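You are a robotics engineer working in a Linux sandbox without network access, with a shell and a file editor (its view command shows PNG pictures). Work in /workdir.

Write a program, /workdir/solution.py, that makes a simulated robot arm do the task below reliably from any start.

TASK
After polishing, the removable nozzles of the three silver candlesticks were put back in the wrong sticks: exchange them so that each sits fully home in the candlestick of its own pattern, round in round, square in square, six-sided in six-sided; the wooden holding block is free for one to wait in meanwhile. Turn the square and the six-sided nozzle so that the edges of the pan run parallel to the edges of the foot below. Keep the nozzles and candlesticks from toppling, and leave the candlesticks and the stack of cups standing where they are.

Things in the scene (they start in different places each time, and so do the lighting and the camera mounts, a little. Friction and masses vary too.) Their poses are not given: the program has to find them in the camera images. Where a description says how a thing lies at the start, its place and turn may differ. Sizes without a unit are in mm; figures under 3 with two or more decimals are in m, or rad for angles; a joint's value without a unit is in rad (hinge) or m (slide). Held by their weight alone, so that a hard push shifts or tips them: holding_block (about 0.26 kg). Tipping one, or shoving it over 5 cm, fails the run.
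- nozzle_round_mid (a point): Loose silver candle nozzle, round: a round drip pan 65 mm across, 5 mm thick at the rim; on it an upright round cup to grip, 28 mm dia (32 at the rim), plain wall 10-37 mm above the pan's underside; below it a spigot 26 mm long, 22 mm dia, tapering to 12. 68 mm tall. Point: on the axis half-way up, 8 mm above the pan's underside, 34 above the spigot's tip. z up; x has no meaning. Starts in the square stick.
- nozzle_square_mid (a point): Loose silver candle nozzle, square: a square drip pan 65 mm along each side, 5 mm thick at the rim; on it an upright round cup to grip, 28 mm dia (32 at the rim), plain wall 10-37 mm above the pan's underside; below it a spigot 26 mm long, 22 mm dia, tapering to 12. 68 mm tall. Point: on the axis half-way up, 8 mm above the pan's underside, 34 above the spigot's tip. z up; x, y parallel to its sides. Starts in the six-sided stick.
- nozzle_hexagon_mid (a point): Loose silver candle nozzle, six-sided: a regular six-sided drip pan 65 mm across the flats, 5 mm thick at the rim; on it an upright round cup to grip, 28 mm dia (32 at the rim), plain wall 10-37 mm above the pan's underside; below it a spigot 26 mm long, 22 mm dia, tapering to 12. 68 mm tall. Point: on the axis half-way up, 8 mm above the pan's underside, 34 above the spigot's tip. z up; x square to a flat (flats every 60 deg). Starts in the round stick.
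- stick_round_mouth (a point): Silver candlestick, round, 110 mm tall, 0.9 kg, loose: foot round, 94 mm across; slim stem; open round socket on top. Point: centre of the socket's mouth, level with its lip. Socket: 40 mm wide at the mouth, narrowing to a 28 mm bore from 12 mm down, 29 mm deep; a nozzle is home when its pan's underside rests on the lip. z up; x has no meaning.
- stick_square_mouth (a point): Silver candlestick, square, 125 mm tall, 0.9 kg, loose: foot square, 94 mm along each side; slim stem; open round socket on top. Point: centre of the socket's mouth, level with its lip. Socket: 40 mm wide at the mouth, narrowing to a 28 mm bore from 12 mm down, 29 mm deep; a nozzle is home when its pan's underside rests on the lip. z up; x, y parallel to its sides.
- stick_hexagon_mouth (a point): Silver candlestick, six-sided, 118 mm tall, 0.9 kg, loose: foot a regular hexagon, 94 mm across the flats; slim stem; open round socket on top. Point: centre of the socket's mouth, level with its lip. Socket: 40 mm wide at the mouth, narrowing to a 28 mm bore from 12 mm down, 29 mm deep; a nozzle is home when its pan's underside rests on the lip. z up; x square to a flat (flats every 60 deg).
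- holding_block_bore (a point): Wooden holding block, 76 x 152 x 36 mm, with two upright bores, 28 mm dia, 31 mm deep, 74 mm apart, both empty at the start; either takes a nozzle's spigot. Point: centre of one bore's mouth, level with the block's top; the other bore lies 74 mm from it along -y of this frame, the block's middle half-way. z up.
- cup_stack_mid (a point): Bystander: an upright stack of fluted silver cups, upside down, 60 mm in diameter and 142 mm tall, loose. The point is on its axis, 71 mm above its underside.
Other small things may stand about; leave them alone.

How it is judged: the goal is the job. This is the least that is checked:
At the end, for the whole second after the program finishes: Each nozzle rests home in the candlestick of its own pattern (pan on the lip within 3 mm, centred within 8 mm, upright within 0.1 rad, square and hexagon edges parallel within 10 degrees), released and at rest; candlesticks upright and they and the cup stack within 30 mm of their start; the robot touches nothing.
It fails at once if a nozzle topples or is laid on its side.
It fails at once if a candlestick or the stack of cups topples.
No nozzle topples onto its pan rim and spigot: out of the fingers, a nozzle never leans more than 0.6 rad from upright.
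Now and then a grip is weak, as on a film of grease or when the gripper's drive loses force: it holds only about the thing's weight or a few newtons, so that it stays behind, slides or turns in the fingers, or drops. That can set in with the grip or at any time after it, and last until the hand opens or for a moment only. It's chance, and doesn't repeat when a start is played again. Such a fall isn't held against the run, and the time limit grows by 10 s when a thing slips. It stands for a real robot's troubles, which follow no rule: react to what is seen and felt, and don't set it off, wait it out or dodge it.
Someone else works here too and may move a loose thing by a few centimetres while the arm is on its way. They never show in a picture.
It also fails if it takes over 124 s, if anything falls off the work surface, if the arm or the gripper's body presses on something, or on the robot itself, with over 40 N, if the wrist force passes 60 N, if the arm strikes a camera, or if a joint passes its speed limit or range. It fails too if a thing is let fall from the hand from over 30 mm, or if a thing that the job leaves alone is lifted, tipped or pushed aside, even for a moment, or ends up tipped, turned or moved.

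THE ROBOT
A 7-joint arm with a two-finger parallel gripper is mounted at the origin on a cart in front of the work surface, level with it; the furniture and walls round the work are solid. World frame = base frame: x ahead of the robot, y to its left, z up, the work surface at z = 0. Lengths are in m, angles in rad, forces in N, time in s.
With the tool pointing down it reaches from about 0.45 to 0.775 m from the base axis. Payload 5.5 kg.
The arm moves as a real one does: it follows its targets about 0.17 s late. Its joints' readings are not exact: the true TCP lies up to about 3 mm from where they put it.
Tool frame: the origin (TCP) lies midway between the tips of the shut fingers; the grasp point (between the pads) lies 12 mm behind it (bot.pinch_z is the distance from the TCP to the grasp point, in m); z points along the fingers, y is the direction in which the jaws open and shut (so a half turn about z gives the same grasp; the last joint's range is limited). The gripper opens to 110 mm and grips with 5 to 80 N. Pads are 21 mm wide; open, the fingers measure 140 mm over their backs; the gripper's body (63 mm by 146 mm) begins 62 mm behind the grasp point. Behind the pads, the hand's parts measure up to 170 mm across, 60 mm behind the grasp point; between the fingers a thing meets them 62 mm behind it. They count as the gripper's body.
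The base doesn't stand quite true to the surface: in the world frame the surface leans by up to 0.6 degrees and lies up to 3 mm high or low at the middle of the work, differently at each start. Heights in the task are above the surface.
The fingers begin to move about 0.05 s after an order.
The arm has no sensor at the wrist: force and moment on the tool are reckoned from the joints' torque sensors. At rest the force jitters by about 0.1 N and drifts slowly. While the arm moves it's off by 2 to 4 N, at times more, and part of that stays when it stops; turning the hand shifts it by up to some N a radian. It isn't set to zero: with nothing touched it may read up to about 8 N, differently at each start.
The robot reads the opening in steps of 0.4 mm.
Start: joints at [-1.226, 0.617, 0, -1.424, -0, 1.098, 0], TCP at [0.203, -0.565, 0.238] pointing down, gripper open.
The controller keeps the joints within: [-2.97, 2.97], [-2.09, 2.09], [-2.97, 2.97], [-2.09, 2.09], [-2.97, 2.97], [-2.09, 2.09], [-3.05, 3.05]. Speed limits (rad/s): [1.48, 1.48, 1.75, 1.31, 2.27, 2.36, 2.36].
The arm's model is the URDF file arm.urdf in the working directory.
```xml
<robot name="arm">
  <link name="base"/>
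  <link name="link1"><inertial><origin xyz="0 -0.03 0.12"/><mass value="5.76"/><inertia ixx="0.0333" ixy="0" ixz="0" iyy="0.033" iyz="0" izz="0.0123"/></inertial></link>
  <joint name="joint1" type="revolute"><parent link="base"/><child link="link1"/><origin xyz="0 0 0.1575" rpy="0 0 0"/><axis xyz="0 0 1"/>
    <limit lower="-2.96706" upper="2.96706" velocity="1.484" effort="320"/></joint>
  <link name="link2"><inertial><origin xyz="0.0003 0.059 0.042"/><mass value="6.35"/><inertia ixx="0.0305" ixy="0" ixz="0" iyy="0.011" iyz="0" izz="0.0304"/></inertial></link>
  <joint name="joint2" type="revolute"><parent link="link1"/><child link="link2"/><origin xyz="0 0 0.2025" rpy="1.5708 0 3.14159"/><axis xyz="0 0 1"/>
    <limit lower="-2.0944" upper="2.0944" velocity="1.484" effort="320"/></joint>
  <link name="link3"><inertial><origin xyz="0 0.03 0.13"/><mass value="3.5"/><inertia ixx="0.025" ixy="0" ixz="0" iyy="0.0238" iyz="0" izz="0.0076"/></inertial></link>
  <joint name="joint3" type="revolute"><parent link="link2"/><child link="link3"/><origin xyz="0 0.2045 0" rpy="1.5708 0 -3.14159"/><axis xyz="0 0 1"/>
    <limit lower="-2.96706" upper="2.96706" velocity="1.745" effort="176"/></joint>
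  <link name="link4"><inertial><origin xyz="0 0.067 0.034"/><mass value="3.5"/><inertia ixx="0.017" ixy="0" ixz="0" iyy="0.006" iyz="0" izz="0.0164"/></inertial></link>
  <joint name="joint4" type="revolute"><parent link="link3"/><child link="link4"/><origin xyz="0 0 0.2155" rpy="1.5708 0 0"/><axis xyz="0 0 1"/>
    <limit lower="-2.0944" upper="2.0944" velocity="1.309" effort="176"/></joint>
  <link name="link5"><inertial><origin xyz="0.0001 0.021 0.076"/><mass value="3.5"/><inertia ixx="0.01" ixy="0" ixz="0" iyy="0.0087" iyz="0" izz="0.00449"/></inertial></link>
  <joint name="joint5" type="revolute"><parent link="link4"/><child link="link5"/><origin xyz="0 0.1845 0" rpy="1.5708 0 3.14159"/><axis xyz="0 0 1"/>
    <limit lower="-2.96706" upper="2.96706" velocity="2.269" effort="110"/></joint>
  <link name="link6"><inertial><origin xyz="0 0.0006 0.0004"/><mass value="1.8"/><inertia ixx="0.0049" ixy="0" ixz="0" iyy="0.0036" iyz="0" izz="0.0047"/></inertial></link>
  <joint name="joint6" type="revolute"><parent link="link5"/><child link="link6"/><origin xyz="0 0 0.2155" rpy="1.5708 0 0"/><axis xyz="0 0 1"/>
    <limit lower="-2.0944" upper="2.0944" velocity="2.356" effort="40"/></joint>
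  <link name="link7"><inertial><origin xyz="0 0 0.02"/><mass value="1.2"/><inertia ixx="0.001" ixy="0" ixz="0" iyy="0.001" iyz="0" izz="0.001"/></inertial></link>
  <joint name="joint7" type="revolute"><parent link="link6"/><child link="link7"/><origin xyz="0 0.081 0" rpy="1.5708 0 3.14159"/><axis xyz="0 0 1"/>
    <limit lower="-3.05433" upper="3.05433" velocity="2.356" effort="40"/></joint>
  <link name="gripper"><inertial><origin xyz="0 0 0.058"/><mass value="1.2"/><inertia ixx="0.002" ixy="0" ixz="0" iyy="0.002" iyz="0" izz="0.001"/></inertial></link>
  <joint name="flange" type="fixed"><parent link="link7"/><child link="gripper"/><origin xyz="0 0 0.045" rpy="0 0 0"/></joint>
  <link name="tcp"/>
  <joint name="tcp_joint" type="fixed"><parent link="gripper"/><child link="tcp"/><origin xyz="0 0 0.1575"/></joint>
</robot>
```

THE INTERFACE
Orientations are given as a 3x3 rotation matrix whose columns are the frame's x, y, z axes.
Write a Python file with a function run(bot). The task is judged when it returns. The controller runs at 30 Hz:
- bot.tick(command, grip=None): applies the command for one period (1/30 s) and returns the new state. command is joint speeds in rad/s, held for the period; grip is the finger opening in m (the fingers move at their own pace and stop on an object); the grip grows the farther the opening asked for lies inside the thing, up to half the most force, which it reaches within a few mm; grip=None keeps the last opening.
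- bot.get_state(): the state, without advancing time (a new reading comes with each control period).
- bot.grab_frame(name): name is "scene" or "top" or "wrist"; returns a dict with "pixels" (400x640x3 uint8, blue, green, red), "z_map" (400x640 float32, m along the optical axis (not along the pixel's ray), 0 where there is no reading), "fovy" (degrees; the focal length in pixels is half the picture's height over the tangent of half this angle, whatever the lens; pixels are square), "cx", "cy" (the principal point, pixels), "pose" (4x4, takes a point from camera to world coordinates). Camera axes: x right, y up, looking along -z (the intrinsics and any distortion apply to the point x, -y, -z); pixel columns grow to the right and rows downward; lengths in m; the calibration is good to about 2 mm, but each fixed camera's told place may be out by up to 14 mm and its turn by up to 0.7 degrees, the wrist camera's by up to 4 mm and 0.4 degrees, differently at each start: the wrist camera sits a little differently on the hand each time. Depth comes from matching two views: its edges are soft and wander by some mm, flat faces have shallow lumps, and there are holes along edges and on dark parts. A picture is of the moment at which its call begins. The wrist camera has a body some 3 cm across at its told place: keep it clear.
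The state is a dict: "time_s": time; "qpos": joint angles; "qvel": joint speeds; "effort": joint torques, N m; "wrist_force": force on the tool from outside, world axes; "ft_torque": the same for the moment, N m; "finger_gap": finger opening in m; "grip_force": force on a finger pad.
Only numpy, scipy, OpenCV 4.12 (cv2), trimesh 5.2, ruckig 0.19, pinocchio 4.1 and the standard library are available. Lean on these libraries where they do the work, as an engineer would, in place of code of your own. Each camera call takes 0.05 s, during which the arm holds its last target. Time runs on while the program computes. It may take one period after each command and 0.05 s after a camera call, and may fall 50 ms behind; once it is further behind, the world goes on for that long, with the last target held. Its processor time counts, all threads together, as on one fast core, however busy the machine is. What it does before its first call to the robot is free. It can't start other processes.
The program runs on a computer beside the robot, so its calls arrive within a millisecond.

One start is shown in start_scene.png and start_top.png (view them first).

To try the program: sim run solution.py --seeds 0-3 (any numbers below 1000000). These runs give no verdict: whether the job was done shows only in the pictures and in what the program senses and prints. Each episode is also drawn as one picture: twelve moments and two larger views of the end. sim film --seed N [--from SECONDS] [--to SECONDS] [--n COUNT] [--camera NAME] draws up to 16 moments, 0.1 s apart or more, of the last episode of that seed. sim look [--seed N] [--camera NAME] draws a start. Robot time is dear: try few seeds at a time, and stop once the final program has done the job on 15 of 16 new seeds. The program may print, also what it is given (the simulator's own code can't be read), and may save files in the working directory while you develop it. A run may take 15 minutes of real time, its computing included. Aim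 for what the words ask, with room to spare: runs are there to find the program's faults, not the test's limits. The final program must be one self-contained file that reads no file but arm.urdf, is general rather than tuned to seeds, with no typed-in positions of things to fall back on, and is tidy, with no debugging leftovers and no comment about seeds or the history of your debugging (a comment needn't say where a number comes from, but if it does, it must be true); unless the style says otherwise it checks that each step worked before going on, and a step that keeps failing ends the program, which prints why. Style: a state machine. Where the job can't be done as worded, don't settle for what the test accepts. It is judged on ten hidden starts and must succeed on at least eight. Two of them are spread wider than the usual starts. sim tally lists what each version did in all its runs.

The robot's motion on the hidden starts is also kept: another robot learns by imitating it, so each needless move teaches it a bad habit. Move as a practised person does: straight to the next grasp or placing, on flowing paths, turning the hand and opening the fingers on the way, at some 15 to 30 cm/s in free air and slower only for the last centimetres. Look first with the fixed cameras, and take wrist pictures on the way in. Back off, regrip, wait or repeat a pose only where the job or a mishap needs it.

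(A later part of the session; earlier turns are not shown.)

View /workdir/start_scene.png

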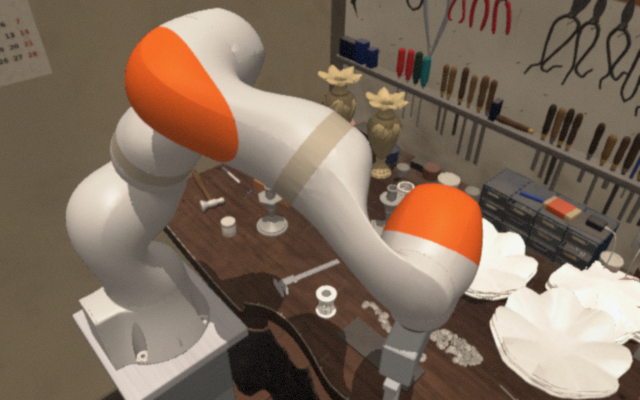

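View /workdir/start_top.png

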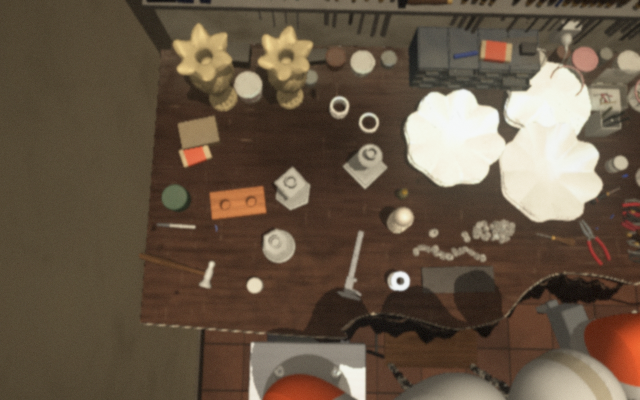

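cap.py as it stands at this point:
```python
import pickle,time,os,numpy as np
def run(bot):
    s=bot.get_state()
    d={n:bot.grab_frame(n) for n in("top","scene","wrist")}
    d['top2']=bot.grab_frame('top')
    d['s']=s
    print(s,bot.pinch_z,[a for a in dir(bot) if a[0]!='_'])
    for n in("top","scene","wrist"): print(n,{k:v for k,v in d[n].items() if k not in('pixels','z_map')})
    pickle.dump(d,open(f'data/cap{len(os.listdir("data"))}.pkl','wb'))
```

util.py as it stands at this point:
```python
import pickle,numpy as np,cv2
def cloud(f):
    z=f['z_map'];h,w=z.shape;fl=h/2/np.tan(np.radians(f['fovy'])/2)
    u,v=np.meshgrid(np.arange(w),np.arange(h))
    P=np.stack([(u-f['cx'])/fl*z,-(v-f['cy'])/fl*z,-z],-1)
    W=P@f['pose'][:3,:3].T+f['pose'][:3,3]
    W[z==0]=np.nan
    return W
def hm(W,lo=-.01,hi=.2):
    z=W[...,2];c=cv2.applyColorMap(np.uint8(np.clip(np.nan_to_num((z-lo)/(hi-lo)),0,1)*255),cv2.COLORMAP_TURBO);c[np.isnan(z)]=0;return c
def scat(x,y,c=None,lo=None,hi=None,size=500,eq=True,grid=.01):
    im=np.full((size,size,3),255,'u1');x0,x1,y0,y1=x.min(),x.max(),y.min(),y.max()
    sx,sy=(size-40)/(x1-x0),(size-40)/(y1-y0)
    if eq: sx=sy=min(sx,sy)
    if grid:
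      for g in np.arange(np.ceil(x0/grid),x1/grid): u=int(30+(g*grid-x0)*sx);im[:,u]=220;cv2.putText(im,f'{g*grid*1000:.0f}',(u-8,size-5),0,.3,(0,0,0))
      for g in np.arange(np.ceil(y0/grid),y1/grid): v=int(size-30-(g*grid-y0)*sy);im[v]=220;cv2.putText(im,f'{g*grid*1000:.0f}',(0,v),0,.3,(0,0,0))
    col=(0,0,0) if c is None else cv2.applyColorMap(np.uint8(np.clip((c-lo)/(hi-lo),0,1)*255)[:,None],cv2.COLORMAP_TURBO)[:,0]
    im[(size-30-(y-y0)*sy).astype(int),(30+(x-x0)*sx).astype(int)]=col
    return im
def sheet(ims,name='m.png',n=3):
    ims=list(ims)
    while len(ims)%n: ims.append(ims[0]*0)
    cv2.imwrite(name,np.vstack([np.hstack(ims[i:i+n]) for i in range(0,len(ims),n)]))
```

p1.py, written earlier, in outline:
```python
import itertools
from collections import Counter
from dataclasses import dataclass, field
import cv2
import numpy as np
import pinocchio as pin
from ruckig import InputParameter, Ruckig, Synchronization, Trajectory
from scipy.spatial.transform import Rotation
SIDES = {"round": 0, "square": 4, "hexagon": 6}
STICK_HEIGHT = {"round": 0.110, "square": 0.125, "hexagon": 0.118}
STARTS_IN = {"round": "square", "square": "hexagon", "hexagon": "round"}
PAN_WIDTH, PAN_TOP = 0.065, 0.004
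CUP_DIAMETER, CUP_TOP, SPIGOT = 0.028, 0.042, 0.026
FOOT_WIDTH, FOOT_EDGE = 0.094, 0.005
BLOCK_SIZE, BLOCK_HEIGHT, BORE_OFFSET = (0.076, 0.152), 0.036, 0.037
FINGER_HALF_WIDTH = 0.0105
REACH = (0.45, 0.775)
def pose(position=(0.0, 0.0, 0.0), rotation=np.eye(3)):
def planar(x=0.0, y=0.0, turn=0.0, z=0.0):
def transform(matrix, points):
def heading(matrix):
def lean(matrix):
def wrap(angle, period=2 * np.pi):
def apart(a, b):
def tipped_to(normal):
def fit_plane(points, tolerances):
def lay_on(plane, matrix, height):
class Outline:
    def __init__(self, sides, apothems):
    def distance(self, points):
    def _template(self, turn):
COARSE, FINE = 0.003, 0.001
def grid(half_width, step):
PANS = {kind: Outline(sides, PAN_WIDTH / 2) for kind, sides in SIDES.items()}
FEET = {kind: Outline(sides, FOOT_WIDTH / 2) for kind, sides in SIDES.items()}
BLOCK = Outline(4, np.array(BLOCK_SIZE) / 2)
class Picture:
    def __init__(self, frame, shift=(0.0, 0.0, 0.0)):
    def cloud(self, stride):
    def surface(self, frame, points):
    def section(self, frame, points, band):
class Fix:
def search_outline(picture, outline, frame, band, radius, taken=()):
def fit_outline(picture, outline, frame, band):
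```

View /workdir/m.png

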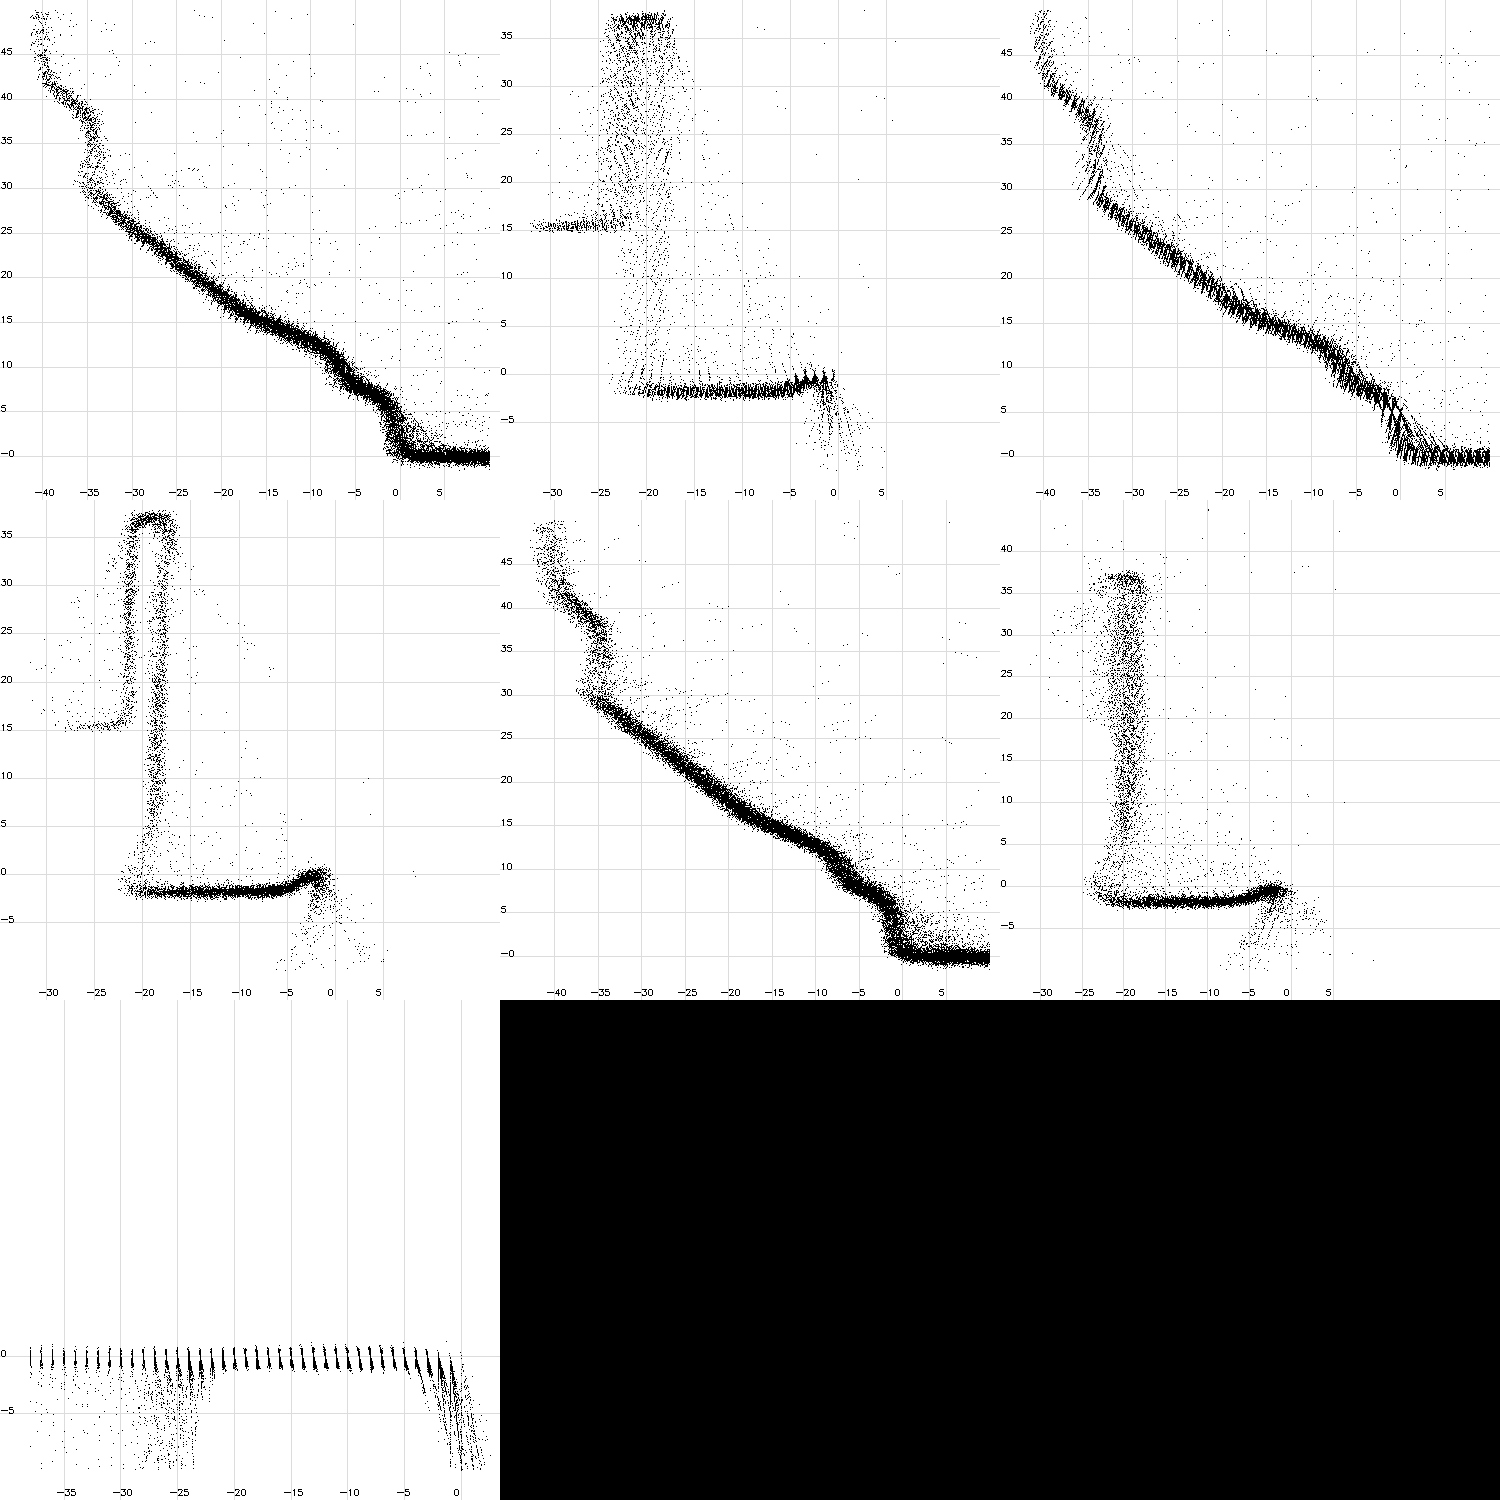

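```bash
cd /workdir; cat > cap.py <<'E'
import pickle,random
def run(bot):
    d={n:bot.grab_frame(n) for n in("top","wrist")};d['s']=bot.get_state()
    pickle.dump(d,open(f'data/cap_{d["top"]["pose"][0,3]:.5f}.pkl','wb'))
E
sim run cap.py --seeds 3-10 | grep -c ran
cat > a3.py <<'E'
from util import *
from p1 import *
import glob
np.set_printoptions(precision=1,suppress=True,linewidth=150)
fr,log=pickle.load(open('data/probe2.pkl','rb'))
for n in sorted(glob.glob('data/cap*')):
    d=pickle.load(open(n,'rb'));p=Picture(d['top']);print(n,mount_offset(Picture(d['wrist']),fr[1]['T'])*1000,p.table[:3,2:].T*1000)
    F=p.table@planar(.6,0,0,.125);G=grid(.5,COARSE);h=p.surface(F,G)[...,2]+.125
    solid=cv2.morphologyEx(np.uint8(h>.095),cv2.MORPH_CLOSE,np.ones((3,3),'u1'))
    D=cv2.distanceTransform(solid,cv2.DIST_L2,5)*COARSE
    W=transform(F,G);r=np.linalg.norm(W[...,:2],axis=-1)
    pk=(D==cv2.dilate(D,np.ones((21,21),'u1')))&(D>.018)&(D<.05)&(r<.9)&(r>.33)
    for i,j in zip(*np.nonzero(pk)):
        rr=np.linalg.norm(G[...,:2]-G[i,j,:2],axis=-1)
        sc=[search_outline(p,PANS[k],lay_on(p.table,pose(W[i,j]),STICK_HEIGHT[k]+.003),(-.03,.05),.009)[1] for k in SIDES]
        print('  ',W[i,j,:2]*1000,'D %.0f lvl %.1f top %.1f max %.0f'%(D[i,j]*1e3,np.nanmedian(h[(rr>.02)&(rr<.028)])*1e3,np.nanpercentile(h[rr<.018],85)*1e3,np.nanmax(h[rr<.05])*1e3),np.array(sc)*100)
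E
python a3.py
```

```text
8
data/cap0.pkl [ 3.4  0.5 -0.6] [[ -5.4 -10.9 999.9]
 [  0.    0.   10.7]]
   [  98.3 -367.3] D 28 lvl 714.6 top 730.7 max 733 [11.2 11.2 10.9]
   [ 461.3 -223.4] D 24 lvl 113.4 top 140.2 max 142 [82.4 49.6 63.2]
   [ 563.3 -178.4] D 29 lvl 120.0 top 141.3 max 147 [71.7 86.5 81.5]
   [509.3 -64.4] D 27 lvl 111.2 top 133.5 max 140 [92.9 66.7 89. ]
   [695.3  31.6] D 28 lvl 124.6 top 151.8 max 155 [86.9 78.4 86.3]
   [698.3  31.6] D 28 lvl 125.7 top 152.3 max 155 [86.9 78.4 86.3]
   [ 98.3 499.6] D 31 lvl 124.2 top 170.7 max 174 [38.3 35.8 39.4]
   [194.3 499.6] D 33 lvl 134.5 top 175.7 max 182 [30.9 32.3 32.1]
   [197.3 499.6] D 33 lvl 135.0 top 175.8 max 182 [29.7 32.  31.7]
   [200.3 499.6] D 33 lvl 135.0 top 176.5 max 182 [28.9 31.8 31.3]
   [203.3 499.6] D 33 lvl 138.8 top 177.3 max 182 [29.7 31.8 31. ]
   [206.3 499.6] D 33 lvl 139.0 top 177.3 max 182 [30.3 31.6 30.7]
   [209.3 499.6] D 33 lvl 139.0 top 177.0 max 182 [31.3 33.5 30.7]
   [212.3 499.6] D 33 lvl 139.0 top 176.1 max 182 [32.2 31.7 31.8]
   [215.3 499.6] D 33 lvl 139.1 top 175.8 max 182 [33.3 34.4 32.9]
   [254.3 499.6] D 32 lvl 132.6 top 171.1 max 181 [36.6 36.1 38.2]
   [326.3 499.6] D 33 lvl 132.2 top 175.2 max 182 [36.3 34.7 38.4]
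   [329.3 499.6] D 33 lvl 132.2 top 175.9 max 182 [36.4 34.7 38.5]
   [332.3 499.6] D 33 lvl 133.1 top 176.4 max 182 [36.4 34.7 38.5]
   [335.3 499.6] D 33 lvl 134.3 top 176.4 max 182 [36.4 34.7 38.5]
   [338.3 499.6] D 33 lvl 134.3 top 176.4 max 182 [36.4 34.7 38.5]
   [341.3 499.6] D 33 lvl 133.1 top 175.9 max 182 [36.4 34.7 38.5]
   [344.3 499.6] D 33 lvl 132.8 top 175.2 max 182 [36.4 34.7 38.5]
   [347.3 499.6] D 33 lvl 132.8 top 171.0 max 182 [36.4 34.6 38.5]
   [401.3 499.6] D 30 lvl 126.1 top 175.9 max 184 [34.4 31.3 32. ]
   [404.3 499.6] D 30 lvl 126.1 top 178.7 max 184 [34.4 31.8 33.1]
   [407.3 499.6] D 30 lvl 128.9 top 179.1 max 184 [34.4 31.8 33.7]
   [410.3 499.6] D 30 lvl 129.4 top 179.1 max 184 [34.4 31.8 33.7]
   [413.3 499.6] D 30 lvl 129.8 top 179.1 max 184 [34.4 31.8 33.7]
   [416.3 499.6] D 30 lvl 130.3 top 178.7 max 184 [34.4 31.8 33.7]
   [419.3 499.6] D 30 lvl 130.5 top 177.8 max 184 [34.4 31.8 33.7]
   [422.3 499.6] D 30 lvl 130.6 top 174.7 max 184 [34.3 31.8 33.7]
   [425.3 499.6] D 30 lvl 130.6 top 174.7 max 184 [34.3 31.5 33.7]
   [428.3 499.6] D 30 lvl 130.6 top 174.2 max 184 [34.2 31.1 33.7]
   [431.3 499.6] D 30 lvl 130.6 top 172.7 max 184 [34.2 30.6 33.5]
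   [479.3 499.6] D 33 lvl 130.4 top 172.2 max 181 [35.3 35.6 36. ]
   [482.3 499.6] D 33 lvl 129.9 top 172.1 max 181 [35.6 35.8 36.1]
   [485.3 499.6] D 33 lvl 131.3 top 171.9 max 181 [36.2 35.8 36.1]
   [542.3 499.6] D 31 lvl 131.1 top 170.8 max 185 [33.2 32.1 32.8]
   [545.3 499.6] D 31 lvl 131.1 top 173.0 max 185 [33.1 32.  32.8]
   [614.3 499.6] D 29 lvl 129.5 top 178.9 max 187 [29.  28.9 30.1]
   [662.3 499.6] D 31 lvl 128.2 top 174.9 max 187 [31.6 30.4 29.2]
   [665.3 499.6] D 31 lvl 126.9 top 175.0 max 187 [31.6 30.4 29.2]
   [731.3 499.6] D 33 lvl 128.5 top 179.7 max 185 [30.3 32.7 33.2]
   [734.3 499.6] D 33 lvl 128.7 top 176.3 max 185 [30.3 32.7 33.2]
data/cap1.pkl [ 1.8  3.5 -2.7] [[  9.1  -7.2 999.9]
 [  0.    0.   -0.2]]
   [ 499.1 -225.9] D 23 lvl 112.5 top 137.7 max 140 [72.6 45.9 63.9]
   [ 502.1 -225.9] D 23 lvl 113.8 top 137.7 max 140 [72.6 45.9 63.9]
   [ 499.1 -222.9] D 23 lvl 110.3 top 137.4 max 140 [72.6 45.9 63.9]
   [445.1 -27.9] D 29 lvl 118.7 top 145.1 max 147 [72.2 86.6 79.9]
   [559.1  53.1] D 26 lvl 127.5 top 150.3 max 153 [87.  72.7 83.2]
   [562.1  53.1] D 26 lvl 128.0 top 150.6 max 153 [87.  72.7 83.2]
   [472.1 194.1] D 29 lvl 112.0 top 135.3 max 139 [81.4 82.  89. ]
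   [475.1 197.1] D 29 lvl 112.1 top 137.2 max 139 [81.4 82.  89. ]
   [391.1 500.1] D 19 lvl 90.6 top 141.4 max 147 [32.2 29.1 32.5]
   [592.1 500.1] D 19 lvl 91.7 top 133.2 max 139 [33.6 32.4 35. ]
data/cap_0.28802.pkl [-2.3 -0.1 -0.1] [[   2.3   -7.9 1000. ]
 [   0.     0.    -8.2]]
   [ 462.3 -235. ] D 24 lvl 111.4 top 140.2 max 143 [80.1 49.6 63.3]
   [555.3 -76. ] D 29 lvl 127.4 top 151.8 max 156 [92.8 75.8 88.5]
   [693.3 -49. ] D 28 lvl 109.9 top 137.3 max 139 [89.4 65.7 84.1]
   [690.3 -46. ] D 28 lvl 110.0 top 137.2 max 139 [89.4 65.7 84.1]
   [693.3 -46. ] D 28 lvl 109.7 top 137.3 max 139 [89.4 65.7 84.1]
   [387.3 191. ] D 29 lvl 123.1 top 146.2 max 152 [71.9 94.1 81.3]
   [153.3 500. ] D 36 lvl 137.9 top 173.3 max 183 [39.6 37.1 40.9]
   [252.3 500. ] D 33 lvl 134.7 top 174.8 max 183 [38.3 34.5 38. ]
   [255.3 500. ] D 33 lvl 134.7 top 174.8 max 183 [38.3 35.6 38.4]
   [258.3 500. ] D 33 lvl 134.7 top 174.8 max 183 [38.3 36.  38.4]
   [261.3 500. ] D 33 lvl 134.7 top 174.8 max 183 [38.3 36.1 38.4]
   [264.3 500. ] D 33 lvl 135.3 top 174.8 max 183 [38.3 36.1 38.4]
   [267.3 500. ] D 33 lvl 135.3 top 174.3 max 183 [37.7 36.1 38.4]
   [270.3 500. ] D 33 lvl 134.7 top 174.2 max 183 [37.  36.1 38.4]
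   [273.3 500. ] D 33 lvl 134.7 top 172.8 max 183 [36.  36.1 38.4]
   [276.3 500. ] D 33 lvl 134.1 top 172.6 max 183 [35.1 36.1 38.4]
   [279.3 500. ] D 33 lvl 133.1 top 172.6 max 183 [34.4 36.1 38.3]
   [282.3 500. ] D 33 lvl 133.1 top 172.6 max 183 [33.9 35.9 37.9]
   [285.3 500. ] D 33 lvl 132.4 top 172.1 max 183 [33.  35.1 37. ]
   [288.3 500. ] D 33 lvl 132.4 top 171.1 max 183 [32.6 34.  35.3]
   [291.3 500. ] D 33 lvl 132.4 top 170.6 max 183 [32.6 33.3 34. ]
   [294.3 500. ] D 33 lvl 134.2 top 170.4 max 183 [32.6 35.1 33. ]
   [297.3 500. ] D 33 lvl 134.2 top 170.2 max 183 [33.2 35.9 32. ]
   [363.3 500. ] D 34 lvl 139.2 top 175.9 max 184 [33.6 33.6 35.4]
   [366.3 500. ] D 34 lvl 139.2 top 176.4 max 184 [33.6 33.6 35.5]
   [399.3 500. ] D 34 lvl 139.8 top 180.6 max 185 [33.5 34.1 36. ]
   [483.3 500. ] D 37 lvl 140.5 top 181.1 max 186 [34.4 35.5 35.4]
   [549.3 500. ] D 37 lvl 142.3 top 180.6 max 188 [33.  35.2 33.6]
   [552.3 500. ] D 37 lvl 142.3 top 180.8 max 188 [33.1 35.7 33.8]
   [651.3 500. ] D 37 lvl 136.9 top 178.5 max 197 [38.8 35.9 38. ]
   [654.3 500. ] D 37 lvl 136.9 top 179.1 max 197 [38.8 35.4 37.8]
   [705.3 500. ] D 35 lvl 143.3 top 190.2 max 197 [33.8 31.2 33.6]
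data/cap_0.29144.pkl [ 1.5  2.4 -2.1] [[   3.7    1.4 1000. ]
 [   0.     0.     8.8]]
   [ 462.5 -248.8] D 26 lvl 123.2 top 141.4 max 143 [83.7 67.6 80.6]
   [ 663.5 -137.8] D 28 lvl 118.0 top 143.6 max 146 [76.5 89.1 80.2]
   [564.5 -41.8] D 30 lvl 126.5 top 152.4 max 155 [88.5 79.7 91.7]
   [666.5  66.2] D 26 lvl 109.8 top 138.6 max 143 [92.2 68.4 85.9]
   [138.5 501.2] D 38 lvl 154.3 top 196.5 max 213 [30.7 29.9 30.3]
   [141.5 501.2] D 38 lvl 154.4 top 197.2 max 213 [30.6 29.9 29.3]
   [243.5 501.2] D 45 lvl 163.0 top 198.7 max 210 [21.2 32.3 25.7]
   [246.5 501.2] D 45 lvl 163.0 top 198.3 max 210 [21.  32.3 25.9]
   [249.5 501.2] D 45 lvl 163.0 top 198.3 max 210 [20.9 32.3 26.4]
   [252.5 501.2] D 45 lvl 163.0 top 198.3 max 210 [21.1 33.1 27.4]
   [255.5 501.2] D 45 lvl 161.7 top 198.3 max 210 [21.5 33.6 28.2]
   [258.5 501.2] D 45 lvl 161.1 top 197.8 max 211 [22.3 33.6 28.5]
   [261.5 501.2] D 45 lvl 161.1 top 197.8 max 211 [23.2 33.6 28.7]
   [264.5 501.2] D 45 lvl 160.0 top 197.8 max 211 [24.3 33.7 28.8]
   [360.5 501.2] D 43 lvl 160.4 top 195.6 max 212 [28.9 36.1 31.6]
   [462.5 501.2] D 42 lvl 152.8 top 195.6 max 202 [30.4 34.2 31.6]
   [522.5 501.2] D 42 lvl 158.1 top 197.6 max 201 [28.5 31.9 28.8]
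   [525.5 501.2] D 42 lvl 158.1 top 197.8 max 201 [28.5 32.4 28.7]
   [528.5 501.2] D 42 lvl 159.3 top 197.8 max 201 [28.5 32.4 28.4]
   [591.5 501.2] D 40 lvl 158.1 top 194.9 max 207 [28.8 32.7 27.8]
   [594.5 501.2] D 40 lvl 158.1 top 194.9 max 209 [28.8 32.6 27.8]
   [657.5 501.2] D 43 lvl 164.9 top 202.8 max 210 [24.7 33.2 26.6]
   [693.5 501.2] D 42 lvl 162.3 top 201.8 max 211 [25.  33.6 28.1]
   [696.5 501.2] D 42 lvl 156.5 top 201.8 max 211 [25.8 33.6 29.1]
   [699.5 501.2] D 42 lvl 156.5 top 201.1 max 211 [26.8 33.3 29.8]
   [702.5 501.2] D 42 lvl 158.4 top 200.8 max 211 [27.3 32.9 29.9]
   [705.5 501.2] D 42 lvl 158.7 top 200.8 max 211 [27.4 30.7 30.3]
   [708.5 501.2] D 42 lvl 158.7 top 199.7 max 211 [27.4 31.1 30.3]
   [711.5 501.2] D 42 lvl 158.7 top 198.8 max 211 [27.4 31.6 30.3]
   [714.5 501.2] D 42 lvl 157.8 top 198.7 max 211 [27.4 31.8 30.3]
   [717.5 501.2] D 42 lvl 157.5 top 198.7 max 211 [27.4 31.8 30.3]
   [720.5 501.2] D 42 lvl 157.5 top 199.6 max 211 [27.4 31.8 30.3]
data/cap_0.29972.pkl [ 0.5  2.  -2.6] [[-14.8  -7.8 999.9]
 [  0.    0.   -6.5]]
   [ 505.1 -271. ] D 23 lvl 117.6 top 140.8 max 143 [88.2 54.2 75.4]
   [ 505.1 -268. ] D 23 lvl 114.9 top 140.4 max 143 [88.2 54.2 75.4]
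   [ 508.1 -268. ] D 23 lvl 112.8 top 140.4 max 143 [88.2 54.2 75.4]
   [ 508.1 -265. ] D 23 lvl 110.3 top 140.0 max 143 [88.2 54.2 75.4]
   [472.1 -31. ] D 29 lvl 126.3 top 150.3 max 154 [88.4 80.1 88.4]
   [472.1 -28. ] D 29 lvl 126.3 top 150.3 max 154 [88.4 80.1 88.4]
   [607.1  -7. ] D 26 lvl 111.6 top 137.4 max 142 [88.6 71.5 87.7]
   [460.1 242. ] D 28 lvl 123.0 top 147.4 max 151 [70.2 88.9 78.1]
   [460.1 245. ] D 28 lvl 123.0 top 147.6 max 151 [70.2 88.9 78.1]
   [ 97.1 500. ] D 36 lvl 140.7 top 183.3 max 197 [31.2 31.  32.1]
   [100.1 500. ] D 36 lvl 140.4 top 183.3 max 197 [31.3 30.7 32.1]
   [103.1 500. ] D 36 lvl 140.2 top 183.8 max 197 [31.3 29.9 32.1]
   [166.1 500. ] D 38 lvl 148.4 top 189.6 max 197 [37.5 33.4 37.5]
   [214.1 500. ] D 35 lvl 139.2 top 180.5 max 191 [32.7 33.6 34.6]
   [310.1 500. ] D 38 lvl 139.5 top 180.0 max 186 [38.4 37.5 37.8]
   [364.1 500. ] D 36 lvl 142.2 top 184.6 max 193 [30.  32.1 28.4]
   [415.1 500. ] D 34 lvl 141.4 top 177.9 max 193 [31.7 34.8 33.7]
   [418.1 500. ] D 34 lvl 141.4 top 177.4 max 193 [31.1 34.8 33.3]
   [469.1 500. ] D 36 lvl 138.3 top 176.9 max 184 [38.4 35.8 38.7]
   [472.1 500. ] D 36 lvl 138.9 top 177.1 max 184 [38.4 35.8 38.7]
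   [529.1 500. ] D 34 lvl 138.2 top 172.3 max 183 [33.  36.2 34.1]
   [679. 500.] D 36 lvl 129.3 top 169.6 max 191 [41.  38.2 42.1]
   [748. 500.] D 36 lvl 139.4 top 179.9 max 191 [32.1 32.8 33.8]
data/cap_0.30007.pkl [ 0.5 -0.7 -1.8] [[   3.2    5.2 1000. ]
 [   0.     0.     6.6]]
   [  99.4 -362.3] D 30 lvl 714.3 top 727.8 max 730 [ 8.1 11.5  8.8]
   [ 495.4 -194.4] D 26 lvl 117.9 top 140.2 max 143 [87.1 58.2 74.9]
   [681.4 -98.4] D 29 lvl 119.5 top 143.8 max 148 [70.9 86.6 75.9]
   [504.4  60.6] D 29 lvl 127.7 top 150.1 max 154 [85.2 82.6 90.7]
   [507.4  60.6] D 29 lvl 128.7 top 150.5 max 154 [85.2 82.6 90.7]
   [423.4 204.6] D 28 lvl 110.1 top 135.9 max 138 [90.8 71.9 85. ]
   [114.4 501.6] D 28 lvl 116.4 top 161.1 max 176 [35.2 34.  36. ]
   [117.4 501.6] D 28 lvl 118.1 top 161.9 max 176 [35.2 34.  36. ]
   [132.4 501.6] D 28 lvl 123.9 top 166.7 max 176 [34.3 33.6 35.9]
   [177.4 501.6] D 26 lvl 112.4 top 163.6 max 176 [29.9 31.  29.1]
   [237.4 501.6] D 33 lvl 129.9 top 166.2 max 176 [37.7 36.7 38.5]
   [240.4 501.6] D 33 lvl 129.5 top 164.8 max 176 [37.2 37.  38.6]
   [243.4 501.6] D 33 lvl 129.3 top 164.8 max 176 [36.7 37.5 38.6]
   [246.4 501.6] D 33 lvl 125.8 top 164.8 max 176 [36.3 37.5 38.6]
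   [249.4 501.6] D 33 lvl 125.8 top 164.8 max 176 [35.9 37.5 38.6]
   [252.4 501.6] D 33 lvl 126.5 top 164.5 max 176 [35.7 37.5 38.6]
   [375.4 501.6] D 29 lvl 124.8 top 161.0 max 172 [37.1 34.7 37.2]
   [402.4 501.6] D 29 lvl 123.5 top 162.3 max 171 [35.6 34.9 36.1]
   [459.4 501.6] D 30 lvl 122.1 top 167.4 max 180 [33.2 32.8 33.8]
   [462.4 501.6] D 30 lvl 122.7 top 169.0 max 180 [33.2 32.8 33.8]
   [465.4 501.6] D 30 lvl 123.5 top 169.6 max 180 [33.2 32.8 33.8]
   [468.4 501.6] D 30 lvl 125.2 top 170.6 max 180 [33.2 32.8 33.7]
   [471.4 501.6] D 30 lvl 127.8 top 171.4 max 180 [33.2 32.  33.7]
   [474.4 501.6] D 30 lvl 130.6 top 173.2 max 180 [33.2 31.5 33.7]
   [477.4 501.6] D 30 lvl 130.6 top 174.6 max 180 [33.2 31.5 33.4]
   [480.4 501.6] D 30 lvl 130.6 top 175.2 max 180 [33.2 31.4 33.2]
   [525.4 501.6] D 28 lvl 122.9 top 167.7 max 180 [30.  31.3 30.2]
   [591.4 501.6] D 33 lvl 129.5 top 167.7 max 175 [37.3 36.6 38.8]
   [594.4 501.6] D 33 lvl 126.8 top 167.6 max 175 [37.5 36.6 38.8]
   [684.4 501.6] D 33 lvl 133.6 top 174.1 max 183 [36.3 35.7 38.1]
   [687.4 501.6] D 33 lvl 134.1 top 174.9 max 183 [36.3 35.7 38.1]
   [690.4 501.6] D 33 lvl 134.5 top 174.9 max 183 [36.3 35.6 38.1]
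   [693.4 501.6] D 33 lvl 135.6 top 174.1 max 183 [36.3 35.1 38.1]
   [696.4 501.6] D 33 lvl 136.1 top 174.9 max 183 [36.3 34.7 37.5]
   [699.4 501.6] D 33 lvl 136.7 top 175.5 max 183 [36.1 34.7 37.3]
   [702.4 501.6] D 33 lvl 136.7 top 176.5 max 183 [35.4 34.2 37.2]
   [705.4 501.6] D 33 lvl 136.7 top 176.5 max 183 [34.4 34.  36.5]
data/cap_0.30035.pkl [ 0.3  0.6 -2.7] [[  -6.4    5.4 1000. ]
 [   0.     0.     2. ]]
   [ 479.2 -281.3] D 24 lvl 119.7 top 139.2 max 141 [79.6 52.6 71.1]
   [ 482.2 -278.3] D 24 lvl 115.0 top 139.2 max 141 [79.6 52.6 71.1]
   [ 686.2 -203.3] D 29 lvl 121.9 top 145.5 max 149 [71.3 91.5 79.6]
   [ 686.2 -200.3] D 29 lvl 121.9 top 145.5 max 149 [71.3 91.5 79.6]
   [497.2  24.7] D 28 lvl 111.8 top 135.6 max 139 [87.4 75.6 92.3]
   [638.2  63.7] D 29 lvl 124.7 top 150.2 max 154 [91.1 74.8 89. ]
   [119.2 501.7] D 48 lvl 169.2 top 211.7 max 217 [12.8 25.4 17.9]
   [122.2 501.7] D 48 lvl 171.4 top 211.7 max 217 [12.6 25.  17.9]
   [125.2 501.7] D 48 lvl 171.8 top 211.4 max 217 [12.6 25.  17.4]
   [128.2 501.7] D 48 lvl 171.8 top 211.3 max 218 [12.6 24.7 17.1]
   [131.2 501.7] D 48 lvl 171.8 top 207.4 max 220 [12.6 24.4 16.9]
   [134.2 501.7] D 48 lvl 172.9 top 206.8 max 221 [12.6 24.1 16.4]
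   [137.2 501.7] D 48 lvl 176.3 top 206.8 max 221 [12.6 23.8 15.7]
   [140.2 501.7] D 48 lvl 177.9 top 206.1 max 221 [12.6 23.4 15.8]
   [143.2 501.7] D 48 lvl 178.3 top 206.2 max 221 [12.1 22.9 15.3]
   [176.2 501.7] D 49 lvl 179.7 top 215.8 max 221 [ 9.6 20.5 11.8]
   [179.2 501.7] D 49 lvl 179.7 top 215.8 max 221 [10.3 20.5 12.8]
   [272.2 501.7] D 46 lvl 166.7 top 206.4 max 217 [19.1 26.4 21.3]
   [275.2 501.7] D 46 lvl 167.6 top 207.4 max 217 [18.9 26.4 21.3]
   [326.2 501.7] D 48 lvl 166.8 top 210.3 max 219 [15.1 26.1 18.6]
   [329.2 501.7] D 48 lvl 165.9 top 210.4 max 219 [14.7 26.1 18.6]
   [332.2 501.7] D 48 lvl 165.9 top 211.0 max 219 [14.  26.2 18.6]
   [335.2 501.7] D 48 lvl 164.6 top 211.5 max 219 [13.2 26.2 18.4]
   [338.2 501.7] D 48 lvl 163.2 top 211.8 max 219 [13.4 26.2 17.9]
   [341.2 501.7] D 48 lvl 167.7 top 212.0 max 219 [14.2 26.2 18.3]
   [344.2 501.7] D 48 lvl 168.2 top 212.4 max 219 [14.9 26.2 18.9]
   [407.2 501.7] D 49 lvl 167.7 top 203.3 max 218 [11.5 25.  17.7]
   [455.2 501.7] D 48 lvl 168.5 top 205.6 max 216 [12.2 24.2 19. ]
   [458.2 501.7] D 48 lvl 169.4 top 206.6 max 216 [11.7 24.  19. ]
   [461.2 501.7] D 48 lvl 170.0 top 207.3 max 216 [11.1 23.8 18.6]
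   [464.2 501.7] D 48 lvl 170.2 top 208.0 max 216 [10.4 23.7 18.3]
   [467.2 501.7] D 48 lvl 171.7 top 210.1 max 216 [10.9 23.7 18. ]
   [470.2 501.7] D 48 lvl 172.2 top 210.8 max 216 [11.3 23.7 17.9]
   [473.2 501.7] D 48 lvl 172.6 top 211.2 max 216 [11.7 23.7 17.3]
   [476.2 501.7] D 48 lvl 171.1 top 211.6 max 216 [11.7 23.6 16.8]
   [479.2 501.7] D 48 lvl 171.1 top 211.5 max 216 [11.7 23.3 17.5]
   [482.2 501.7] D 48 lvl 169.9 top 211.6 max 216 [11.8 22.7 18.1]
   [485.2 501.7] D 48 lvl 169.8 top 211.6 max 216 [12.4 21.4 18.6]
   [488.2 501.7] D 48 lvl 169.8 top 211.6 max 216 [12.8 22.1 19. ]
   [491.2 501.7] D 48 lvl 170.0 top 210.9 max 216 [13.2 22.9 19.6]
   [539.2 501.7] D 45 lvl 166.3 top 210.0 max 216 [20.3 27.8 24.1]
   [542.2 501.7] D 45 lvl 165.6 top 210.0 max 216 [20.6 27.8 24.1]
   [545.2 501.7] D 45 lvl 165.1 top 211.0 max 216 [20.6 27.3 24.1]
   [548.2 501.7] D 45 lvl 164.9 top 210.4 max 220 [20.6 26.9 24.1]
   [551.2 501.7] D 45 lvl 164.9 top 210.0 max 222 [20.6 26.2 24. ]
   [554.2 501.7] D 45 lvl 165.8 top 209.9 max 222 [20.6 27.  23.6]
   [557.2 501.7] D 45 lvl 166.5 top 209.8 max 222 [20.6 26.9 22.7]
   [560.2 501.7] D 45 lvl 167.4 top 209.3 max 222 [20.6 25.4 21.9]
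   [608.2 501.7] D 48 lvl 178.9 top 210.8 max 222 [12.6 20.3 13.5]
   [611.2 501.7] D 48 lvl 179.2 top 210.8 max 222 [11.7 21.  13.8]
   [686.2 501.7] D 47 lvl 172.3 top 213.9 max 218 [14.1 27.1 17.8]
   [689.2 501.7] D 47 lvl 172.3 top 213.9 max 218 [13.9 25.9 17.9]
data/cap_0.30227.pkl [ 0.5 -0.4 -2.9] [[   3.8    5.8 1000. ]
 [   0.     0.    12.7]]
   [ 489.5 -215.3] D 26 lvl 121.1 top 141.5 max 143 [89.1 60.3 80.4]
   [ 630.5 -215.3] D 31 lvl 123.0 top 146.9 max 150 [64.4 92.3 76.1]
   [ 633.5 -215.3] D 31 lvl 123.4 top 146.9 max 150 [64.4 92.3 76.1]
   [705.5  21.7] D 26 lvl 108.9 top 134.9 max 140 [89.1 68.  85. ]
   [564.5  42.7] D 28 lvl 125.6 top 150.8 max 156 [83.6 73.3 83.8]
   [ 99.5 501.7] D 44 lvl 162.4 top 199.8 max 204 [24.1 33.7 26.8]
   [213.5 501.7] D 43 lvl 164.2 top 196.7 max 205 [25.8 33.5 28.3]
   [303.5 501.7] D 44 lvl 155.4 top 195.5 max 206 [29.2 36.5 31.8]
   [402.5 501.7] D 45 lvl 156.3 top 194.9 max 203 [27.4 35.5 31.2]
   [465.5 501.7] D 42 lvl 159.9 top 200.1 max 212 [27.1 34.4 27.7]
   [468.5 501.7] D 42 lvl 160.7 top 200.1 max 212 [27.  34.4 27.7]
   [471.5 501.7] D 42 lvl 161.4 top 200.1 max 212 [26.9 34.4 27.7]
   [474.5 501.7] D 42 lvl 163.7 top 201.2 max 212 [26.5 32.2 27.7]
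   [477.5 501.7] D 42 lvl 163.7 top 201.7 max 212 [26.  33.8 27.1]
   [480.5 501.7] D 42 lvl 163.7 top 202.8 max 212 [25.9 33.4 26.5]
   [483.5 501.7] D 42 lvl 163.7 top 202.9 max 212 [25.6 33.1 26. ]
   [486.5 501.7] D 42 lvl 159.3 top 203.2 max 212 [25.9 30.8 26. ]
   [561.5 501.7] D 39 lvl 147.2 top 191.8 max 209 [33.  32.  32.2]
   [564.5 501.7] D 39 lvl 147.4 top 191.7 max 205 [33.  32.2 32.2]
   [567.5 501.7] D 39 lvl 147.4 top 187.6 max 204 [33.  32.2 32.2]
   [630.5 501.7] D 39 lvl 141.5 top 181.4 max 191 [35.7 35.8 36.5]
   [633.5 501.7] D 39 lvl 141.0 top 180.5 max 191 [35.7 35.8 36.7]
   [636.5 501.7] D 39 lvl 140.5 top 181.3 max 191 [35.7 38.8 36.7]
   [639.5 501.7] D 39 lvl 139.3 top 180.5 max 191 [35.7 38.8 36.7]
   [642.5 501.7] D 39 lvl 139.8 top 181.3 max 191 [35.9 38.8 36.7]
   [645.5 501.7] D 39 lvl 139.8 top 180.5 max 194 [36.1 38.8 36.7]
   [684.5 501.7] D 38 lvl 145.3 top 184.1 max 197 [34.1 36.7 33.5]
   [726.5 501.7] D 39 lvl 147.3 top 189.3 max 197 [31.2 34.4 30.9]
   [729.5 501.7] D 39 lvl 146.8 top 189.3 max 197 [31.2 32.2 30.9]
   [732.5 501.7] D 39 lvl 147.3 top 189.3 max 197 [31.2 31.9 30.9]
   [735.5 501.7] D 39 lvl 147.3 top 189.3 max 197 [31.2 31.6 30.5]
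   [738.5 501.7] D 39 lvl 148.2 top 189.3 max 197 [31.  31.9 30.2]
   [741.5 501.7] D 39 lvl 149.6 top 189.3 max 197 [31.  34.3 29.6]
   [744.5 501.7] D 39 lvl 151.3 top 189.3 max 197 [31.  34.3 29.5]
data/cap_0.31077.pkl [2.9 3.4 0.4] [[  7.7 -11.  999.9]
 [  0.    0.    3.1]]
   [ 441.9 -214.3] D 24 lvl 111.4 top 140.3 max 144 [82.4 52.1 69.9]
   [459.9   1.6] D 28 lvl 113.0 top 136.6 max 138 [91.2 71.8 89.7]
   [597.9  52.6] D 28 lvl 124.2 top 150.1 max 155 [92.6 77.2 88.4]
   [600.9  52.6] D 28 lvl 124.5 top 150.8 max 155 [92.6 77.2 88.4]
   [466.  220.6] D 29 lvl 121.4 top 145.5 max 150 [66.4 90.  76.4]
   [469.  223.6] D 29 lvl 123.2 top 145.5 max 150 [66.4 90.  76.4]
   [469.  226.6] D 29 lvl 123.4 top 146.0 max 150 [66.4 90.  76.4]
   [142.  499.6] D 30 lvl 120.7 top 154.2 max 176 [37.9 35.5 37.7]
   [145.  499.6] D 30 lvl 120.7 top 154.3 max 179 [37.9 35.5 37.7]
   [148.  499.6] D 30 lvl 120.7 top 155.2 max 180 [37.9 35.5 37.7]
   [151.  499.6] D 30 lvl 120.1 top 156.7 max 181 [37.9 35.5 37.7]
   [205.  499.6] D 27 lvl 125.8 top 174.7 max 184 [26.2 28.1 27.3]
   [208.  499.6] D 27 lvl 125.8 top 173.3 max 184 [25.9 27.6 27.3]
   [211.  499.6] D 27 lvl 125.8 top 172.9 max 184 [25.3 27.4 27.3]
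   [214.  499.6] D 27 lvl 124.9 top 172.6 max 184 [24.9 27.4 26.9]
   [217.  499.6] D 27 lvl 123.4 top 171.7 max 184 [25.  27.3 26.2]
   [220.  499.6] D 27 lvl 118.8 top 171.3 max 184 [25.5 26.8 25.5]
   [223.  499.6] D 27 lvl 118.5 top 170.9 max 184 [26.2 25.9 25.1]
   [226.  499.6] D 27 lvl 118.1 top 169.7 max 184 [26.7 26.8 25.4]
   [229.  499.6] D 27 lvl 118.1 top 169.2 max 184 [27.4 27.2 26.1]
   [232.  499.6] D 27 lvl 117.9 top 169.5 max 184 [28.3 25.7 27. ]
   [235.  499.6] D 27 lvl 117.9 top 169.3 max 184 [29.1 26.8 28.3]
   [238.  499.6] D 27 lvl 117.9 top 169.2 max 184 [29.7 27.8 29.1]
   [241.  499.6] D 27 lvl 117.9 top 169.1 max 184 [30.5 28.9 30.2]
   [316.  499.6] D 27 lvl 113.5 top 160.0 max 170 [33.2 31.6 31.6]
   [319.  499.6] D 27 lvl 114.5 top 160.0 max 170 [33.7 32.2 32.6]
   [322.  499.6] D 27 lvl 115.4 top 160.0 max 168 [34.3 32.2 33.4]
   [325.  499.6] D 27 lvl 116.7 top 160.0 max 168 [34.5 32.3 34.3]
   [328.  499.6] D 27 lvl 117.4 top 160.0 max 168 [34.5 32.3 34.8]
   [370.  499.6] D 29 lvl 118.7 top 164.2 max 168 [32.2 31.1 33. ]
   [436.  499.6] D 30 lvl 123.5 top 162.5 max 166 [35.9 35.2 37.4]
   [439.  499.6] D 30 lvl 124.0 top 162.6 max 168 [35.9 35.2 37.4]
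   [505.  499.6] D 32 lvl 131.5 top 172.1 max 179 [35.5 34.5 37.8]
   [508.  499.6] D 32 lvl 131.6 top 173.1 max 179 [35.  34.5 37.8]
   [616.  499.6] D 27 lvl 118.1 top 159.7 max 175 [33.5 33.3 34.4]
   [619.  499.6] D 27 lvl 118.9 top 161.5 max 175 [32.9 33.2 33.9]
   [622.  499.6] D 27 lvl 119.4 top 162.0 max 175 [31.7 33.1 32.8]
   [625.  499.6] D 27 lvl 118.9 top 163.2 max 175 [31.2 32.9 32.1]
   [628.  499.6] D 27 lvl 118.6 top 163.4 max 175 [30.7 32.8 31.6]
   [631.  499.6] D 27 lvl 118.6 top 163.5 max 175 [30.5 32.8 31.2]
   [634.  499.6] D 27 lvl 120.2 top 163.9 max 175 [30.3 32.8 31.2]
   [637.  499.6] D 27 lvl 120.6 top 164.4 max 175 [29.9 32.8 31. ]
   [640.  499.6] D 27 lvl 120.8 top 164.3 max 175 [29.9 31.  30.5]
   [643.  499.6] D 27 lvl 121.1 top 166.8 max 175 [30.7 31.7 31.1]
   [646.  499.6] D 27 lvl 121.1 top 166.9 max 175 [31.4 32.5 32. ]
   [649.  499.6] D 27 lvl 121.1 top 166.2 max 175 [31.5 33.3 32.6]
   [652.  499.6] D 27 lvl 119.4 top 163.6 max 175 [31.8 33.8 32.9]
   [655.  499.6] D 27 lvl 119.4 top 163.2 max 175 [31.9 34.3 33.4]
   [658.  499.6] D 27 lvl 119.4 top 158.9 max 175 [32.1 34.3 34.2]
   [661.  499.6] D 27 lvl 120.3 top 158.9 max 175 [32.9 34.3 35.2]
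   [664.  499.6] D 27 lvl 120.6 top 157.5 max 175 [33.9 34.3 36.5]
   [709.  499.6] D 30 lvl 123.0 top 165.3 max 171 [33.  33.1 35.7]
data/cap_0.31906.pkl [-0.2  0.9  0.8] [[   9.6    0.8 1000. ]
 [   0.     0.    -3. ]]
   [ 466.2 -221.9] D 25 lvl 114.8 top 139.5 max 141 [82.4 53.2 71.2]
   [ 571.2 -149.9] D 30 lvl 122.5 top 146.6 max 150 [63.7 88.7 76.9]
   [ 574.2 -146.9] D 30 lvl 122.7 top 146.7 max 150 [63.7 88.7 76.9]
   [655.2  78.1] D 28 lvl 127.4 top 152.8 max 156 [89.9 76.6 86.9]
   [655.2  81.1] D 28 lvl 127.8 top 152.8 max 156 [89.9 76.6 86.9]
   [589.2 186.1] D 28 lvl 111.7 top 138.1 max 142 [86.2 69.3 85.7]
   [127.2 501.1] D 27 lvl 113.5 top 152.6 max 160 [38.2 35.7 36. ]
   [130.2 501.1] D 27 lvl 113.1 top 152.5 max 160 [38.2 35.4 35.5]
   [133.2 501.1] D 27 lvl 113.1 top 152.6 max 161 [38.2 35.3 35.5]
   [136.2 501.1] D 27 lvl 113.1 top 152.6 max 161 [38.2 35.6 35.9]
   [169.2 501.1] D 26 lvl 113.1 top 154.1 max 161 [36.1 37.6 37.7]
   [265.2 501.1] D 29 lvl 121.7 top 167.2 max 172 [36.3 33.8 36.8]
   [268.2 501.1] D 29 lvl 121.8 top 166.6 max 173 [35.5 33.7 36.8]
   [364.2 501.1] D 33 lvl 132.9 top 166.9 max 181 [32.4 34.8 35.4]
   [460.2 501.1] D 33 lvl 122.9 top 161.2 max 177 [39.8 37.2 39.8]
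   [565.2 501.1] D 33 lvl 130.0 top 166.8 max 173 [38.4 38.6 39.9]
   [568.2 501.1] D 33 lvl 129.1 top 166.9 max 173 [38.6 38.7 40. ]
   [652.2 501.1] D 31 lvl 126.8 top 165.3 max 177 [38.8 35.  39.2]
   [655.2 501.1] D 31 lvl 126.8 top 165.3 max 177 [39.1 35.2 39.7]
   [739.2 501.1] D 35 lvl 130.5 top 175.6 max 185 [33.5 33.  33.7]
```

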